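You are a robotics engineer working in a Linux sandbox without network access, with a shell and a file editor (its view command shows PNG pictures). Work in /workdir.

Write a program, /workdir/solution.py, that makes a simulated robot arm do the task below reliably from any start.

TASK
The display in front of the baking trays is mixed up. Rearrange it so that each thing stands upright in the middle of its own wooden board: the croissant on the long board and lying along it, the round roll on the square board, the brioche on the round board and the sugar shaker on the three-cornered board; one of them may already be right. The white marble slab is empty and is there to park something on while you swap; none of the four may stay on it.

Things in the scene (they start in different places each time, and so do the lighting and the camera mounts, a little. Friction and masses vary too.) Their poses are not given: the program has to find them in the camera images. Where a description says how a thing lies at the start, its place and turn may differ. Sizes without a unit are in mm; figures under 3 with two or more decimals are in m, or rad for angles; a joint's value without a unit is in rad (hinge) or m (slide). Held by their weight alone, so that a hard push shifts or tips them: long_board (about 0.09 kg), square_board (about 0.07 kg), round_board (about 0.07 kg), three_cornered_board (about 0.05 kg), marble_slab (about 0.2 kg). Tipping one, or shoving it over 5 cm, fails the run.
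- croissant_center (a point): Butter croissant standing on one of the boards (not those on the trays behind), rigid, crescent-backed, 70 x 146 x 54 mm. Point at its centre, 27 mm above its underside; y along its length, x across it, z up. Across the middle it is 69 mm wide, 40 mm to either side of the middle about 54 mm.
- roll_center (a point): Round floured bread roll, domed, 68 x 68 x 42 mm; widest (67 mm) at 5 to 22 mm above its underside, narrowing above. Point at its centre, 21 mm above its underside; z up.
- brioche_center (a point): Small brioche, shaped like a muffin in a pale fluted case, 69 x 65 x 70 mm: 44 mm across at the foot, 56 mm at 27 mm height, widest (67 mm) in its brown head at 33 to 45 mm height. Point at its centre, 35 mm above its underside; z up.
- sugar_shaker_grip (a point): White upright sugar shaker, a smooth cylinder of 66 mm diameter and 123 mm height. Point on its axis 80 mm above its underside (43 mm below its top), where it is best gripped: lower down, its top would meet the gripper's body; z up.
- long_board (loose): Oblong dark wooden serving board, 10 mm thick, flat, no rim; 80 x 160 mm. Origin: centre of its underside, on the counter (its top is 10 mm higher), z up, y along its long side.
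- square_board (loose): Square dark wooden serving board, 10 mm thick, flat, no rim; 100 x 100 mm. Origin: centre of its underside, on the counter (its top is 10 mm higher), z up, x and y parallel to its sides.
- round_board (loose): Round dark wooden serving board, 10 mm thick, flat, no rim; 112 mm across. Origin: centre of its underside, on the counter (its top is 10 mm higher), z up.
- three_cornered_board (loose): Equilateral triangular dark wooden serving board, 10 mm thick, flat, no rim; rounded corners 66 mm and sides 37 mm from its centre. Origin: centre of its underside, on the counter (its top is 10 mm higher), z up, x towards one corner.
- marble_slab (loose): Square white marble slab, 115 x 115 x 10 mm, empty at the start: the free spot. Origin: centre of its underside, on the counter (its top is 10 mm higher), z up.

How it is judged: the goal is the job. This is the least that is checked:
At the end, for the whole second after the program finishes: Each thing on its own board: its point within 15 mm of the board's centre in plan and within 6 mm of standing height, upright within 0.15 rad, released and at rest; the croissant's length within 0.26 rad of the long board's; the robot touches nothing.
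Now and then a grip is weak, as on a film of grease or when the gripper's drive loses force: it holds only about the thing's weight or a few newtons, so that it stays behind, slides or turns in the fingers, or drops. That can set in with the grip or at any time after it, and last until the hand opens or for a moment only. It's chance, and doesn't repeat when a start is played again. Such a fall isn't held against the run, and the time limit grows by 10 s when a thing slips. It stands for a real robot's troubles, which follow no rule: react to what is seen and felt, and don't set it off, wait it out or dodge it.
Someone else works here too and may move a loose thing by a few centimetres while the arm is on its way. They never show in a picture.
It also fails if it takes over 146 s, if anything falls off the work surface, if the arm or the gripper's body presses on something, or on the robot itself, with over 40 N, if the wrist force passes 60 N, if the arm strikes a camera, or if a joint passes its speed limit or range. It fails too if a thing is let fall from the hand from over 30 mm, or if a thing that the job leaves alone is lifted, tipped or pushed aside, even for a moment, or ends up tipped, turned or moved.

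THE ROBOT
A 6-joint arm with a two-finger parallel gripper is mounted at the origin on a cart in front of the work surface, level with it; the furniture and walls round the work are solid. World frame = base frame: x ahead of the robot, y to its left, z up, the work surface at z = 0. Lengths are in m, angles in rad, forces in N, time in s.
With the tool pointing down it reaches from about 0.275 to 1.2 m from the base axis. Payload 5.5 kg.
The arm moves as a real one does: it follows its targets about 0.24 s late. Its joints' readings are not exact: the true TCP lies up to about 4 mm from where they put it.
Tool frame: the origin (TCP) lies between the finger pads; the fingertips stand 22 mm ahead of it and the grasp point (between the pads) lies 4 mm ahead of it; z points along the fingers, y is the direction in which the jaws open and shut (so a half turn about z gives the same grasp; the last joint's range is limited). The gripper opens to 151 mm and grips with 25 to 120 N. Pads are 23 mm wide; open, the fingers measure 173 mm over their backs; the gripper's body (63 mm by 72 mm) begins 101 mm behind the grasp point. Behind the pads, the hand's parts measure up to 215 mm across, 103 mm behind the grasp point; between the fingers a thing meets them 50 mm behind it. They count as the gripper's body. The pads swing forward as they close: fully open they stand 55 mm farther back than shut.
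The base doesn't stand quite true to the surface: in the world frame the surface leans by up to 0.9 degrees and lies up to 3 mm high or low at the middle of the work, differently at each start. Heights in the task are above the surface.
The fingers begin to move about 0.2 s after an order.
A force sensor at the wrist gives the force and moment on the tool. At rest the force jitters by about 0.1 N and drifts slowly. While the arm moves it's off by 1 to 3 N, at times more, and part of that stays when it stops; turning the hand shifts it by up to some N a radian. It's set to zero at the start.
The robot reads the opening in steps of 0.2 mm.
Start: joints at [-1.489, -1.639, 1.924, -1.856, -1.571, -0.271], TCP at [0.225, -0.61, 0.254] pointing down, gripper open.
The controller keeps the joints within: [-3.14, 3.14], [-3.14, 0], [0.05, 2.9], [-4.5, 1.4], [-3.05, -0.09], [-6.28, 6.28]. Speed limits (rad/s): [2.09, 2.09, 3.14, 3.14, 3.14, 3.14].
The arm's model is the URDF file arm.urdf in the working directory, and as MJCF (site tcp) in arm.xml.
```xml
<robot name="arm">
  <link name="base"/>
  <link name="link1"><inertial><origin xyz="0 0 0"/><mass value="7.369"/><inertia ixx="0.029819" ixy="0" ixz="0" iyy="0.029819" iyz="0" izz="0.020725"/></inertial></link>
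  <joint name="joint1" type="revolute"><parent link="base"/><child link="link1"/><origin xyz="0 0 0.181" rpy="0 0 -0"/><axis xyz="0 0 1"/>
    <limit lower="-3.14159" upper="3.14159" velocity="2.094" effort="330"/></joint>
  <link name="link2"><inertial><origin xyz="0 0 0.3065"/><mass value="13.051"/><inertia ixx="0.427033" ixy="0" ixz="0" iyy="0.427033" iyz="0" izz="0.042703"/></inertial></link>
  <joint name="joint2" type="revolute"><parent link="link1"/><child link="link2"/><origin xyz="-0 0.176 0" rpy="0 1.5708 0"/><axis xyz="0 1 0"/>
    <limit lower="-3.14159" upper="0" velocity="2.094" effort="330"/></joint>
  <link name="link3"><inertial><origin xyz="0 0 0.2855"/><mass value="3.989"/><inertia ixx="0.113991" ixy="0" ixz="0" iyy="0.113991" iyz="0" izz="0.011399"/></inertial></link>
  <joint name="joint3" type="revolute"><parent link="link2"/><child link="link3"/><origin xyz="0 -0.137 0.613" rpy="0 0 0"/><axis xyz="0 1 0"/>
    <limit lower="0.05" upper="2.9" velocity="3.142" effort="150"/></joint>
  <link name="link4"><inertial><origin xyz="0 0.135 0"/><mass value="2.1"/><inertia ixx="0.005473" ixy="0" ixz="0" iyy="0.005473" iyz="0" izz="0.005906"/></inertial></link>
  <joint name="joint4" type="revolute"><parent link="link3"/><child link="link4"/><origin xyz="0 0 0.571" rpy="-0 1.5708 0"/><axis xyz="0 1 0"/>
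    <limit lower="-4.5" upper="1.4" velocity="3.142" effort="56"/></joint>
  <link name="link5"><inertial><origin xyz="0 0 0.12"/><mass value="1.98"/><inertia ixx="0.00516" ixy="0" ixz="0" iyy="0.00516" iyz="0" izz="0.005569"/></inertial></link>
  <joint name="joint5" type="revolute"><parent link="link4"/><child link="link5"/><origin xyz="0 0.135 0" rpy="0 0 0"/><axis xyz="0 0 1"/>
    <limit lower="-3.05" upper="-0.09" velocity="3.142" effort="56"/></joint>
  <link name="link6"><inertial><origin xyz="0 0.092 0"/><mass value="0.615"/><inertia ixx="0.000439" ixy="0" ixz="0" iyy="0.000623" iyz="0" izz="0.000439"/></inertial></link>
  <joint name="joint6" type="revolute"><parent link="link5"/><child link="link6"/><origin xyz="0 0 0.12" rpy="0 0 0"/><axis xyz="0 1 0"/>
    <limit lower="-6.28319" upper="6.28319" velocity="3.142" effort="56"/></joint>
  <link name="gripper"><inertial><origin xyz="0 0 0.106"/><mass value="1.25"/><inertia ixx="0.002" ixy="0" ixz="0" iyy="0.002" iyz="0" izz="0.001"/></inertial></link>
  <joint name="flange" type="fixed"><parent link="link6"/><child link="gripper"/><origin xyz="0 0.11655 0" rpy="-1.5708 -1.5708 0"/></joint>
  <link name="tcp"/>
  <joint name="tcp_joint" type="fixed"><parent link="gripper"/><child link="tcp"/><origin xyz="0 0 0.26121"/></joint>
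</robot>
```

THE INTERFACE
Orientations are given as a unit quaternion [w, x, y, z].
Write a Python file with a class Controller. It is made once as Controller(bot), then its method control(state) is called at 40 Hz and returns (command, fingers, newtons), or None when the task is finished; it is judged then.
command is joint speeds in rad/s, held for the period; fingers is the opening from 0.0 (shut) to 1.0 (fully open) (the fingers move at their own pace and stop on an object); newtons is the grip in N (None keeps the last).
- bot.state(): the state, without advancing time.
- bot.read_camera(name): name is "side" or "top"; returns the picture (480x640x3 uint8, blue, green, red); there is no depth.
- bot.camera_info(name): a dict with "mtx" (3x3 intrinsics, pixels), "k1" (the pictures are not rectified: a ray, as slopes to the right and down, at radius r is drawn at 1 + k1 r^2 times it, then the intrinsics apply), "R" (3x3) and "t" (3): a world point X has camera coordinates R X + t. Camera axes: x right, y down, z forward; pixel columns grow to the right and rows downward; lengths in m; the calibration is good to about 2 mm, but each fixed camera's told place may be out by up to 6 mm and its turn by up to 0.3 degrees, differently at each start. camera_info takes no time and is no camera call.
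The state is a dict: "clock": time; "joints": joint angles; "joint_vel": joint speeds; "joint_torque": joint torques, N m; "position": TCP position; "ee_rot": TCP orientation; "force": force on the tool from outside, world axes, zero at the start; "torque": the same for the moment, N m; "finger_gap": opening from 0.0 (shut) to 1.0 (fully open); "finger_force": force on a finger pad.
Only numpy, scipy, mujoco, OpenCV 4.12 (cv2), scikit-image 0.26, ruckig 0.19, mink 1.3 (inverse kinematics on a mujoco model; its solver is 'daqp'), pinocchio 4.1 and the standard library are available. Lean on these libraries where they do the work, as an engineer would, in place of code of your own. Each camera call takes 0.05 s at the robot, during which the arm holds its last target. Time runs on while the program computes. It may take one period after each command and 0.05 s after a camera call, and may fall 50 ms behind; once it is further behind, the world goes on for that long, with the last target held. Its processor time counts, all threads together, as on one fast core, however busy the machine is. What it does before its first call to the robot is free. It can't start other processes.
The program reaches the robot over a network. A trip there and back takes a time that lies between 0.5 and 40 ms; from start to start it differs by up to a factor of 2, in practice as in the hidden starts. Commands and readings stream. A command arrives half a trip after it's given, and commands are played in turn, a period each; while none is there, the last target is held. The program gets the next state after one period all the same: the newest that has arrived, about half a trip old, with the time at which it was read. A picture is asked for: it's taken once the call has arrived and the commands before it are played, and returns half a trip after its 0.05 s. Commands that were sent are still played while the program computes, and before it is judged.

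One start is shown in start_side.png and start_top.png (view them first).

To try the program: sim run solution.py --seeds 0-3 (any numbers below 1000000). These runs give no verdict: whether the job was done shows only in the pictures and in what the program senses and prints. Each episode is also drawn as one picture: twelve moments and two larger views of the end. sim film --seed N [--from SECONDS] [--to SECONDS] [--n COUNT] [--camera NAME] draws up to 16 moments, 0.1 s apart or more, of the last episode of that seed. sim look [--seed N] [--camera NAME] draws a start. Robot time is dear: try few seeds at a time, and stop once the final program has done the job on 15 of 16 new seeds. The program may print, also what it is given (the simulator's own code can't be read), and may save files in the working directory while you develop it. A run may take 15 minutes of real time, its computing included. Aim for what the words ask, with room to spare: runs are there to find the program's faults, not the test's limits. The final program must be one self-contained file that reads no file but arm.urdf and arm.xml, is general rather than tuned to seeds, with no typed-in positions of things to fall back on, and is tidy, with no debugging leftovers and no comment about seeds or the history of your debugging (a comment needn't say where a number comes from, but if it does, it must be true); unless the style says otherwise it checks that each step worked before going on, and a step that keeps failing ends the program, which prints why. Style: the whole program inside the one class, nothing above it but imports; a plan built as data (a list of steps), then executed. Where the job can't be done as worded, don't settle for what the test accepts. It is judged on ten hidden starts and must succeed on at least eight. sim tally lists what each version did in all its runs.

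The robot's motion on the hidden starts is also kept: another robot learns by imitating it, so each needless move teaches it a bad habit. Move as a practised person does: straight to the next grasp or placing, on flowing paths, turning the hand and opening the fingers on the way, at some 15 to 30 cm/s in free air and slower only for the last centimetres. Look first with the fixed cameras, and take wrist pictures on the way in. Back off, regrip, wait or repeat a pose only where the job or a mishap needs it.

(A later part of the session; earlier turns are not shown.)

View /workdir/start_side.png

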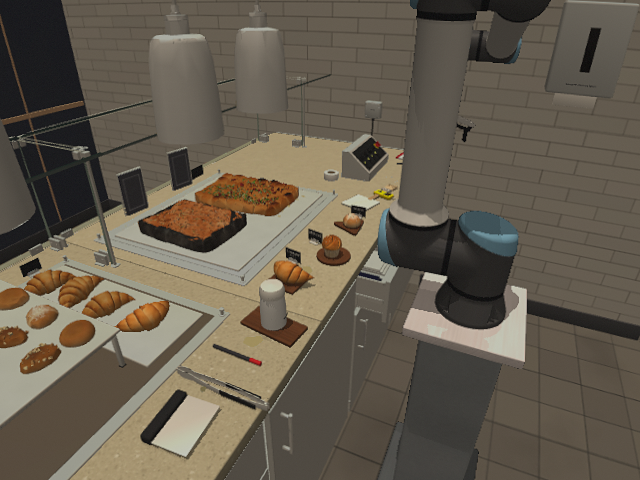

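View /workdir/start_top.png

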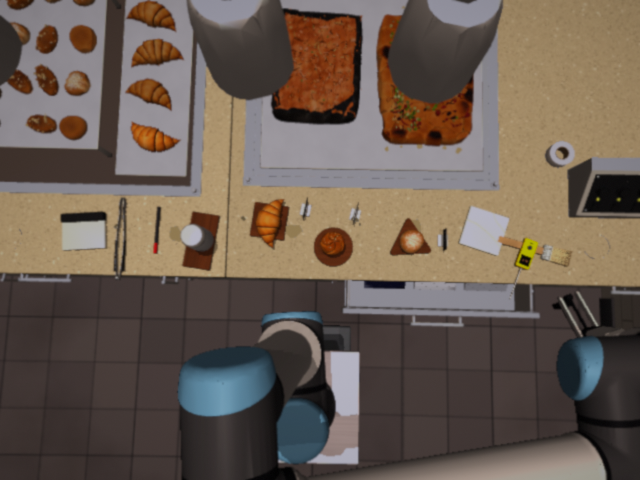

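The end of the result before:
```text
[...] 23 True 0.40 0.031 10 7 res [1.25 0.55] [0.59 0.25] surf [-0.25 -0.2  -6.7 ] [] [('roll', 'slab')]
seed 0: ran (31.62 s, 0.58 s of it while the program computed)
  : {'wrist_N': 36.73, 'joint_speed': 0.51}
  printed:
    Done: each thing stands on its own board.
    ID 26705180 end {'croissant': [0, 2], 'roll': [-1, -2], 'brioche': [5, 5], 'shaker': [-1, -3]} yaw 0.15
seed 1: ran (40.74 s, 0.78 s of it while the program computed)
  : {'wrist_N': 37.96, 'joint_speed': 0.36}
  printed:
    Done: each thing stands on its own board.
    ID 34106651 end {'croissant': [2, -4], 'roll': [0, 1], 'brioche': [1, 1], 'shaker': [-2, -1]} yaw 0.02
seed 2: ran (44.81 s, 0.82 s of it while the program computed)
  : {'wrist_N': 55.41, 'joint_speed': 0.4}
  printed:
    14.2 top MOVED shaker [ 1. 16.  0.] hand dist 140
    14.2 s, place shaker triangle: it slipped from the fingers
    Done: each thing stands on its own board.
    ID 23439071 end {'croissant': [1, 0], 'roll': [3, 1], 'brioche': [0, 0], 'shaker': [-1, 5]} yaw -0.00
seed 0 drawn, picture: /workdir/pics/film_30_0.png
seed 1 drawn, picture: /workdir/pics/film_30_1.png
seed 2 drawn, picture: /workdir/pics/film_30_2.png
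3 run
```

```bash
cd /workdir; cat > an.py <<'E'
import pickle,sys,numpy as np,itertools
np.set_printoptions(precision=1,suppress=True,linewidth=190)
d=pickle.load(open('runs/s%s.pkl'%sys.argv[1],'rb'));L=d['L']
if len(sys.argv)>2:
    for st,h,o,ph,cpu,w in L[::int(sys.argv[4]) if len(sys.argv)>4 else 1]:
        if float(sys.argv[2])<=st['clock']<=float(sys.argv[3]): print('%.3f'%st['clock'],ph[:9],h[:3]*1e3,st['position']*1e3,st['force'],st['torque']*100,'open %.0f gap %.1f ff %.1f'%(o*1e3,st['finger_gap']*151,st['finger_force']))
else:
    for ph,g in itertools.groupby(L,key=lambda l:l[3]):
        g=list(g); F=np.array([np.linalg.norm(l[0]['force']) for l in g]); i=F.argmax(); gp=[l[0]['finger_gap']*151 for l in g if l[5]]
        print('%5.1f-%5.1f %-24s F %.0f@%.2f zmax %.0f yaw %.0f cpu %.0f'%(g[0][0]['clock'],g[-1][0]['clock'],ph,F[i],g[i][0]['clock'],max(l[0]['position'][2] for l in g)*1e3,g[-1][1][3]*57.3,max(l[4] for l in g)*1e3),'gap %.1f..%.1f'%(gp[0],gp[-1]) if len(gp)>1 else '')
    print(d['errors']*1e3,len(d['caps']),[round((b[2]-a[2]-d['errors'][13:]@(b-a)[:2])*1e3,1) for a,b in d['touches']])
E
for s in 0 1 2; do python3 an.py $s; done; python3 an.py 2 10.3 13
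```

View /workdir/pics/film_30_2.png

```text
  0.0-  5.3 pick roll slab           F 17@5.23 zmax 254 yaw -160 cpu 534 
  5.3-  9.4 place roll slab          F 39@9.19 zmax 180 yaw -160 cpu 51 gap 63.2..62.9
  9.4- 12.2 pick shaker triangle     F 15@12.19 zmax 158 yaw -160 cpu 54 
 12.2- 15.6 place shaker triangle    F 42@15.39 zmax 174 yaw -160 cpu 52 gap 61.5..61.3
 15.6- 18.9 pick croissant long      F 21@18.87 zmax 153 yaw -73 cpu 62 
 18.9- 22.0 place croissant long     F 42@21.87 zmax 101 yaw -107 cpu 40 gap 67.7..67.5
 22.1- 25.0 pick roll square         F 14@24.98 zmax 87 yaw -167 cpu 72 
 25.1- 30.2 place roll square        F 38@28.35 zmax 190 yaw -167 cpu 68 gap 62.9..62.9
[-0.9  0.4 -1.4  1.6 -1.1 -0.4  0.8  0.9  3.4  2.4  1.8 -0.2 -0.7  0.2  8.8] 10 [np.float64(0.2), np.float64(-0.4), np.float64(-1.5), np.float64(-0.4)]
  0.0-  4.1 pick roll slab           F 19@4.09 zmax 254 yaw -182 cpu 445 
  4.1-  6.9 place roll slab          F 35@6.72 zmax 93 yaw -182 cpu 42 gap 67.0..67.0
  6.9- 10.7 pick brioche round       F 14@10.68 zmax 109 yaw -182 cpu 62 
 10.7- 15.2 place brioche round      F 39@14.96 zmax 127 yaw -182 cpu 51 gap 62.2..62.0
 15.2- 20.4 pick shaker triangle     F 18@20.33 zmax 162 yaw -182 cpu 59 
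 20.4- 23.3 place shaker triangle    F 39@23.11 zmax 153 yaw -182 cpu 43 gap 61.0..60.8
 23.3- 26.0 pick croissant long      F 25@25.98 zmax 103 yaw -258 cpu 60 
 26.0- 29.7 place croissant long     F 37@29.48 zmax 184 yaw -253 cpu 42 gap 67.5..67.5
 29.7- 34.4 pick roll square         F 18@34.34 zmax 172 yaw -253 cpu 60 
 34.4- 39.3 place roll square        F 44@37.39 zmax 192 yaw -253 cpu 60 gap 61.5..61.3
[ 3.  -2.7  2.6  3.6  2.   0.2  0.6  2.4  0.6 -0.8  0.9 -1.6  0.4 -6.8 -0.7] 13 [np.float64(-0.4), np.float64(0.7), np.float64(-0.4), np.float64(0.6), np.float64(-0.5)]
  0.0-  3.9 pick brioche slab        F 19@3.85 zmax 254 yaw -115 cpu 445 
  3.9-  8.5 place brioche slab       F 57@8.25 zmax 201 yaw -115 cpu 53 gap 64.9..62.2
  8.5- 11.6 pick shaker triangle     F 14@11.53 zmax 164 yaw -115 cpu 61 
 11.6- 14.1 place shaker triangle    F 56@12.61 zmax 193 yaw -115 cpu 3 gap 61.0..53.4
 14.1- 16.5 pick shaker triangle     F 17@16.48 zmax 191 yaw -115 cpu 47 
 16.5- 20.9 place shaker triangle    F 36@20.71 zmax 168 yaw -115 cpu 61 gap 61.0..61.0
 20.9- 23.8 pick croissant long      F 27@23.76 zmax 149 yaw -99 cpu 69 
 23.8- 27.5 place croissant long     F 40@27.28 zmax 105 yaw -104 cpu 48 gap 67.5..67.5
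 27.5- 30.5 pick roll square         F 29@30.52 zmax 90 yaw -82 cpu 47 
 30.6- 33.4 place roll square        F 41@33.24 zmax 90 yaw -82 cpu 35 gap 68.0..67.7
 33.4- 38.0 pick brioche round       F 16@37.94 zmax 113 yaw -82 cpu 73 
 38.0- 43.4 place brioche round      F 43@41.59 zmax 190 yaw -82 cpu 66 gap 65.3..65.3
[-1.1 -1.3 -1.4  0.8 -1.1 -1.  -1.8 -0.5  1.8  3.2  0.1  2.8 -0.5 -0.4 10.2] 15 [np.float64(0.4), np.float64(0.0), np.float64(0.2), np.float64(-0.4)]
10.308 pick shak [480.6 165.9 154.4] [480.  175.4 161.7] [ 0.7 -1.  -0.2] [-5.9 -0.4 -0.1] open 94 gap 94.1 ff 0.0
10.333 pick shak [480.6 165.9 152. ] [480.1 173.9 161.3] [ 0.5 -0.9 -0.2] [-7.7 -1.4  1. ] open 94 gap 94.1 ff 0.0
10.358 pick shak [480.6 165.9 149.3] [480.2 172.6 160.8] [ 0.2 -1.2  0.5] [-6.7 -0.5 -0.2] open 94 gap 94.1 ff 0.0
10.383 pick shak [480.6 165.9 146.3] [480.3 171.4 160.2] [-0.4 -0.3  0.7] [-6.4 -0.   0.3] open 94 gap 94.1 ff 0.0
10.408 pick shak [480.6 165.9 143. ] [480.4 170.5 159.5] [-0.2 -0.7  0.6] [-3.9 -1.8  0.5] open 94 gap 94.1 ff 0.0
10.433 pick shak [480.6 165.9 139.6] [480.5 169.7 158.7] [-0.1 -0.6  1. ] [-2.3  0.2  2.1] open 94 gap 94.1 ff 0.0
10.458 pick shak [480.6 165.9 136.2] [480.6 169.  157.6] [-0.1 -0.3  1. ] [-2.8  0.1 -1.5] open 94 gap 94.1 ff 0.0
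10.483 pick shak [480.6 165.9 132.7] [480.6 168.5 156.2] [-0.5 -0.3  0.4] [ 0. -0.  0.] open 94 gap 94.1 ff 0.0
10.508 pick shak [480.6 165.9 129.3] [480.7 168.  154.7] [ 0.1 -0.1  0.9] [-1.8 -1.8 -0.2] open 94 gap 94.1 ff 0.0
10.533 pick shak [480.6 165.9 125.9] [480.7 167.6 152.8] [0.1 0.2 0.2] [-0.8 -0.3  0.1] open 94 gap 94.1 ff 0.0
10.558 pick shak [480.6 165.9 122.4] [480.8 167.3 150.7] [ 0.2 -0.3  0.3] [-1.   0.8 -0.1] open 94 gap 94.1 ff 0.0
10.583 pick shak [480.6 165.9 119. ] [480.8 167.  148.4] [ 0.6 -0.2  0.5] [ 1.3  0.  -0.1] open 94 gap 94.1 ff 0.0
10.608 pick shak [480.6 165.9 115.6] [480.9 166.8 146. ] [ 0.5 -0.5 -0. ] [ 3.1  0.8 -0.1] open 94 gap 94.1 ff 0.0
10.633 pick shak [480.6 165.9 112.2] [480.8 166.6 143.3] [ 0.4 -0.1 -0.8] [ 1.9 -0.   0.1] open 94 gap 94.1 ff 0.0
10.658 pick shak [480.6 165.9 108.9] [480.8 166.5 140.5] [ 0.9  0.3 -0.6] [ 1.1  2.5 -0.9] open 94 gap 94.1 ff 0.0
10.683 pick shak [480.6 165.9 105.9] [480.9 166.4 137.7] [ 0.5  0.5 -0.2] [ 1.4 -0.1  0.9] open 94 gap 94.1 ff 0.0
10.708 pick shak [480.6 165.9 103.1] [480.9 166.3 134.7] [1.  1.1 0.3] [ 3.1 -0.1  0.7] open 94 gap 94.1 ff 0.0
10.733 pick shak [480.6 165.9 100.8] [480.9 166.2 131.7] [-0.1 -0.1 -0. ] [ 2.5 -1.1 -1.2] open 94 gap 94.1 ff 0.0
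10.758 pick shak [480.6 165.9  98.9] [480.9 166.1 128.6] [ 0.4  0.5 -0.3] [ 3.5 -0.5  0. ] open 94 gap 94.1 ff 0.0
10.783 pick shak [480.6 165.9  97.6] [480.9 166.1 125.5] [-0.1 -0.4  0.1] [ 2.  -0.6  0.8] open 94 gap 94.1 ff 0.0
10.808 pick shak [480.6 165.9  96.7] [480.9 166.  122.4] [ 0.1 -0.2 -0.1] [ 2.7 -0.6  0.6] open 94 gap 94.1 ff 0.0
10.833 pick shak [480.6 165.9  96.1] [480.9 166.  119.3] [-0.3 -1.2  0.2] [ 3.7 -1.8 -0.3] open 94 gap 94.1 ff 0.0
10.858 pick shak [480.6 165.9  95.8] [480.9 166.  116.4] [-0.3 -0.5  0.4] [ 2.1 -1.   0.4] open 94 gap 94.1 ff 0.0
10.883 pick shak [480.6 165.9  95.7] [480.8 166.  113.6] [-0.6 -0.7 -0. ] [ 2.7 -1.5  0.5] open 94 gap 94.1 ff 0.0
10.908 pick shak [480.6 165.9  95.7] [480.8 165.9 111.2] [ 0.2 -0.5  0.1] [ 3.8 -1.   1.6] open 94 gap 94.1 ff 0.0
10.933 pick shak [480.6 165.9  95.7] [480.8 165.9 108.8] [-0.1 -0.3 -0.4] [4.2 1.8 1.6] open 94 gap 94.1 ff 0.0
10.958 pick shak [480.6 165.9  95.7] [480.7 165.9 106.7] [ 0.4 -0.4 -0. ] [ 3.2 -0.4  0.4] open 94 gap 94.1 ff 0.0
10.983 pick shak [480.6 165.9  95.7] [480.6 165.9 104.9] [ 0.3  0.2 -0.6] [ 4.3 -1.1  0.7] open 94 gap 94.1 ff 0.0
11.008 pick shak [480.6 165.9  95.7] [480.6 165.9 103.4] [ 0.2 -0.5 -0.3] [4.4 2.1 1.2] open 94 gap 94.1 ff 0.0
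11.033 pick shak [480.6 165.9  95.7] [480.5 165.9 102.1] [-0.2 -0.2 -0.4] [ 3.4  0.4 -0.4] open 94 gap 94.1 ff 0.0
11.058 pick shak [480.6 165.9  95.7] [480.5 165.9 101. ] [-0.1 -0.1 -0.2] [ 3.1 -0.5  1.1] open 94 gap 94.1 ff 0.0
11.083 pick shak [480.6 165.9  95.7] [480.5 165.9 100.1] [-0.  -0.1  0. ] [4.1 0.1 1.9] open 94 gap 94.1 ff 0.0
11.108 pick shak [480.6 165.9  95.7] [480.5 165.9  99.3] [-0.6  0.2  0.2] [ 2.5  2.4 -1. ] open 0 gap 94.1 ff 0.0
11.133 pick shak [480.6 165.9  95.7] [480.5 165.9  98.7] [-0.1  0.3 -0.2] [ 2.6 -0.3  0.2] open 0 gap 94.1 ff 0.0
11.258 pick shak [480.6 165.9  95.7] [480.5 165.9  96.8] [0.1 0.  0.1] [ 4.9  0.4 -0.7] open 0 gap 94.1 ff 0.0
11.283 pick shak [480.6 165.9  95.7] [480.5 165.9  96.6] [-0.3  0.3  0.5] [ 2.1 -1.3  0.3] open 0 gap 94.1 ff 0.0
11.308 pick shak [480.6 165.9  95.7] [480.5 165.9  96.4] [-0.1 -0.1  0.5] [3.7 0.6 0.5] open 0 gap 94.1 ff 0.0
11.333 pick shak [480.6 165.9  95.7] [480.6 165.9  96.3] [-0.2 -0.1 -0.1] [ 2.8 -1.2 -0.4] open 0 gap 91.4 ff 0.0
11.358 pick shak [480.6 165.9  95.7] [480.6 165.9  96.2] [-0.1 -0.3 -0.1] [ 3.9 -1.8  0.8] open 0 gap 87.6 ff 0.0
11.383 pick shak [480.6 165.9  95.7] [480.6 165.9  96.1] [ 0.  -0.4 -0.2] [ 4.1 -1.7 -1.8] open 0 gap 83.8 ff 0.0
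11.408 pick shak [480.6 165.9  95.7] [480.6 165.9  96. ] [ 0.  -0.2  0.2] [ 3.5 -1.3 -0.6] open 0 gap 79.7 ff 0.0
11.433 pick shak [480.6 165.9  95.7] [480.6 165.9  96. ] [0.  0.1 0.1] [4.  0.2 0.2] open 0 gap 75.6 ff 0.0
11.458 pick shak [480.6 165.9  95.7] [480.6 165.9  95.9] [-0.1 -0.1  0.1] [ 4.5 -0.2 -0.1] open 0 gap 71.8 ff 0.0
11.483 pick shak [480.6 165.9  95.7] [480.6 165.9  95.9] [-0.  -0.1  0.1] [ 3.5 -1.5 -0.9] open 0 gap 67.7 ff 0.0
11.508 pick shak [480.6 165.9  95.7] [480.6 165.8  95.9] [-0.2 -1.9  1. ] [-43.8   7.8   1.1] open 0 gap 63.7 ff 0.4
11.533 pick shak [480.6 165.9  95.7] [480.7 165.8  95.9] [-1.9  0.8 13.8] [43.5 84.6 -1.2] open 0 gap 61.3 ff 29.2
11.558 pick shak [480.6 165.9  95.7] [480.9 165.9  96.1] [-1.4 -0.   5. ] [13.5 52.7  1.1] open 0 gap 61.0 ff 30.9
11.583 place sha [480.6 165.9  95.7] [480.9 165.9  96.1] [-1.8 -0.1  6.1] [12.3 66.4  1.1] open 0 gap 61.0 ff 30.9
11.608 place sha [480.6 165.9  95.8] [480.9 165.9  96.1] [-2.1  0.1  6.7] [10.8 69.3  0.8] open 0 gap 61.0 ff 30.9
11.633 place sha [480.6 165.9  96.1] [480.9 165.9  96.1] [-2.1 -0.   6.6] [ 9.6 69.3 -0.3] open 0 gap 61.0 ff 30.9
11.658 place sha [480.6 165.9  96.7] [480.9 165.9  96.1] [-2.1 -0.1  6.9] [ 8.6 72.6  0.4] open 0 gap 61.0 ff 30.9
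11.683 place sha [480.6 165.9  97.6] [480.9 165.9  96.1] [-2.  -0.2  6.6] [ 7.5 72.2  0.6] open 0 gap 61.0 ff 30.9
11.708 place sha [480.6 165.9  98.9] [480.9 165.9  96.1] [0.6 0.3 1.3] [ 25.1 -16.8   2.3] open 0 gap 61.0 ff 31.8
11.733 place sha [480.6 165.9 100.8] [480.8 165.9  96.1] [-0.4  0.4  1.9] [25.4  5.6 -0.6] open 0 gap 61.0 ff 31.7
11.758 place sha [480.6 165.9 103.2] [480.8 165.9  96.1] [0.6 0.8 0.1] [ 32.4 -17.6  -0. ] open 0 gap 61.0 ff 31.6
11.783 place sha [480.6 165.9 106.2] [480.6 165.9  96.2] [ 0.3  0.  -1.4] [12.5 -8.   0.3] open 0 gap 61.0 ff 31.5
11.808 place sha [480.6 165.9 109.7] [480.5 165.9  96.4] [ 0.4 -0.1 -2. ] [10.5 -3.3  1.1] open 0 gap 61.3 ff 24.2
11.833 place sha [480.6 165.9 113.7] [480.4 165.9  96.8] [ 0.1 -0.5 -2.1] [-1.2  1.7 -1.8] open 0 gap 61.5 ff 19.2
11.858 place sha [480.6 165.9 118. ] [480.3 165.9  97.4] [ 0.2 -0.4 -2.4] [-1.3 -0.1 -0.3] open 0 gap 61.5 ff 17.5
11.883 place sha [480.6 165.8 122.5] [480.3 165.8  98.4] [ 0.1 -0.7 -2.4] [ 0.2  0.5 -0.1] open 0 gap 61.5 ff 16.8
11.908 place sha [480.6 165.7 127.3] [480.2 165.8  99.6] [ 0.3 -0.1 -2.4] [0.1 0.6 0.9] open 0 gap 61.7 ff 16.6
11.933 place sha [480.6 165.4 132.1] [480.2 165.8 101.2] [ 0.2 -0.2 -1.8] [-1.6  3.  -0.1] open 0 gap 61.7 ff 16.4
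11.958 place sha [480.6 164.9 137. ] [480.2 165.8 103.1] [ 0.1  0.1 -1.3] [-2.   2.6 -0.7] open 0 gap 61.7 ff 15.9
11.983 place sha [480.6 163.9 141.7] [480.2 165.8 105.4] [-0.5  0.2 -1.2] [ 0.2  0.1 -0.4] open 0 gap 61.7 ff 14.1
12.008 place sha [480.7 162.5 146.3] [480.3 165.8 108.1] [-0.1 -0.3 -1.3] [10.6 -3.1 -0.2] open 0 gap 61.7 ff 12.1
12.033 place sha [480.8 160.5 150.6] [480.4 165.8 111.1] [ 0.3  0.  -1.9] [16.2 -9.9  2. ] open 0 gap 61.7 ff 11.0
12.058 place sha [480.9 158.  154.5] [480.4 165.7 114.3] [ 0.1  0.7 -1.9] [19.1 -5.  -0.8] open 0 gap 61.7 ff 10.2
12.083 place sha [481.  154.9 158. ] [480.5 165.5 117.8] [ 0.4  1.6 -1.8] [25.4 -6.7  0.2] open 0 gap 61.7 ff 9.6
12.108 place sha [481.1 151.3 161. ] [480.6 165.2 121.5] [-0.   1.1 -1.8] [32.4 -7.8  0.3] open 0 gap 61.7 ff 9.1
12.133 place sha [481.3 147.1 163.4] [480.8 164.6 125.3] [ 1.1  1.5 -2.1] [ 43.  -12.3   0.5] open 0 gap 61.5 ff 11.3
12.158 place sha [481.4 142.3 165.3] [480.9 163.9 129.2] [ 0.4  1.9 -0.8] [33.2 -7.1 -3.5] open 0 gap 61.0 ff 14.1
12.183 place sha [481.6 137.  166.7] [481.  162.9 133.2] [1.5 1.5 0.2] [36.4 -7.1 -0.4] open 0 gap 60.3 ff 15.4
12.208 place sha [481.9 131.1 167.6] [481.2 161.5 137. ] [1.  0.7 2.2] [38.2  7.9  1.6] open 0 gap 59.6 ff 15.0
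12.233 place sha [482.1 124.9 168.1] [481.4 159.8 140.9] [ 2.6  3.2 10.1] [138.7 -22.5  -0.8] open 0 gap 56.7 ff 17.7
12.258 place sha [482.3 118.3 168.4] [481.8 157.7 144.6] [0.2 0.6 6.3] [-0.2 36.3 -0.1] open 0 gap 55.3 ff 16.3
12.283 place sha [482.6 111.5 168.5] [482.  155.1 148. ] [-0.2  1.1  8.6] [29.1 31.3 -0.6] open 0 gap 53.4 ff 16.0
12.308 place sha [482.4 131.8 159.8] [482.2 152.2 151.1] [0.4 0.1 1.5] [ 4.3  4.5 -0.4] open 86 gap 47.1 ff 0.3
12.333 place sha [482.2 152.2 151.1] [482.3 148.8 153.7] [0.8 1.6 1.9] [29.3  3.2  1.2] open 86 gap 40.9 ff 0.6
12.358 place sha [482.2 152.2 151.1] [482.4 145.  156. ] [-0.8  0.3  6.5] [-18.5  29.8   0.6] open 86 gap 34.7 ff 4.5
12.383 place sha [482.2 152.2 151.1] [482.6 141.5 157.9] [-1.3 -4.9  9.5] [-129.1   51.9    2.7] open 86 gap 28.5 ff 21.0
12.408 place sha [482.2 152.2 151.1] [483.1 139.5 159.2] [ -4.5 -13.8  21.7] [-358.1  152.6    2.8] open 86 gap 22.5 ff 10.6
12.433 place sha [482.2 152.2 151.1] [483.8 139.  160. ] [ 0.5 -0.5 33.9] [10.2 21.5  3.8] open 86 gap 16.5 ff 25.6
12.458 place sha [482.2 152.2 151.1] [484.6 139.4 160.5] [ 0.5 -1.6 36.4] [-33.3  48.5   5.1] open 86 gap 13.2 ff 27.7
12.483 place sha [482.2 152.2 151.1] [485.  140.4 160.3] [-0.8 -1.5 43.4] [-26.4  87.9   3.9] open 86 gap 13.2 ff 32.4
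12.508 place sha [482.2 152.2 151.1] [485.5 141.6 160.1] [-0.4 -0.6 52.1] [-11.3  95.4   2.9] open 86 gap 13.2 ff 36.7
12.533 place sha [482.2 152.2 151.1] [485.9 142.8 159.9] [-0.7  0.4 48.1] [ 4.3 79.1 -0.4] open 86 gap 15.8 ff 25.5
12.558 place sha [482.2 152.2 151.1] [486.1 144.1 159.4] [-0.5  1.  56.2] [-24.8  91.3  -2.1] open 86 gap 19.6 ff 27.8
12.583 place sha [482.2 152.2 151.1] [486.4 145.2 159.1] [-0.4  0.3 56.3] [-51.1  87.9   0.9] open 86 gap 23.5 ff 28.2
12.608 place sha [482.2 152.2 151.1] [486.6 146.1 158.8] [-0.2 -0.3 56.4] [-78.8  83.4   3.3] open 86 gap 27.5 ff 28.1
12.633 place sha [482.2 152.2 151.1] [486.7 147.  158.4] [-0.3 -0.8 55.6] [-107.5   80.4    3.1] open 86 gap 31.6 ff 27.4
12.658 place sha [482.2 152.2 151.1] [486.7 147.7 158. ] [ 0.4 -1.  53. ] [-133.2   72.     4.2] open 86 gap 35.7 ff 26.0
12.683 place sha [482.2 152.2 151.1] [486.5 148.4 157.5] [ 0.2 -1.2 49.4] [-153.2   65.4    5.3] open 86 gap 39.5 ff 24.1
12.708 place sha [482.2 152.2 151.1] [486.3 148.9 157. ] [ 0.6 -1.8 44.3] [-163.6   53.3    5.6] open 86 gap 43.6 ff 21.6
12.733 place sha [482.2 152.2 151.1] [486.  149.4 156.5] [ 1.5 -1.8 37.7] [-166.6   43.7    7. ] open 86 gap 47.6 ff 18.5
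12.758 place sha [482.2 152.2 151.1] [485.7 149.8 155.9] [ 1.  -1.7 31.1] [-155.    33.8    6.5] open 86 gap 51.7 ff 15.1
12.783 place sha [482.2 152.2 151.1] [485.2 150.2 155.2] [ 1.1 -0.5 23.5] [-132.9   29.4    5.5] open 86 gap 55.5 ff 11.6
12.808 place sha [482.2 152.2 151.1] [484.7 150.5 154.5] [ 0.2 -0.5 16.7] [-96.   22.7   4.6] open 86 gap 59.6 ff 7.9
12.833 place sha [482.2 152.2 151.1] [484.1 150.8 153.8] [0.2 0.3 9.2] [-49.9  13.8   3.6] open 86 gap 63.7 ff 4.3
12.858 place sha [482.2 152.2 151.1] [483.5 151.1 153. ] [0.1 1.2 2.7] [-4.7  2.6  2.6] open 86 gap 67.5 ff 1.2
12.883 place sha [482.2 152.2 151.1] [483.  151.4 152.4] [-0.3  0.7 -0.2] [ 5.1  8.7 -0.9] open 86 gap 71.6 ff 0.0
12.908 place sha [482.2 152.2 151.1] [482.6 151.5 151.9] [-0.4  0.2 -0.6] [6.3 6.9 1.7] open 86 gap 75.6 ff 0.0
12.933 place sha [482.1 152.2 151.2] [482.4 151.7 151.6] [-0.2 -0.3 -0.1] [ 4.3  4.6 -0.4] open 86 gap 79.7 ff 0.0
12.958 place sha [481.8 152.2 151.5] [482.3 151.8 151.4] [ 0.4 -0.2  0.1] [3.9 3.  0.6] open 86 gap 83.5 ff 0.0
12.983 place sha [481.2 152.2 152. ] [482.2 151.8 151.3] [ 0.2 -0.3 -0.1] [ 4.3  0.1 -0.5] open 86 gap 85.7 ff 0.0
```

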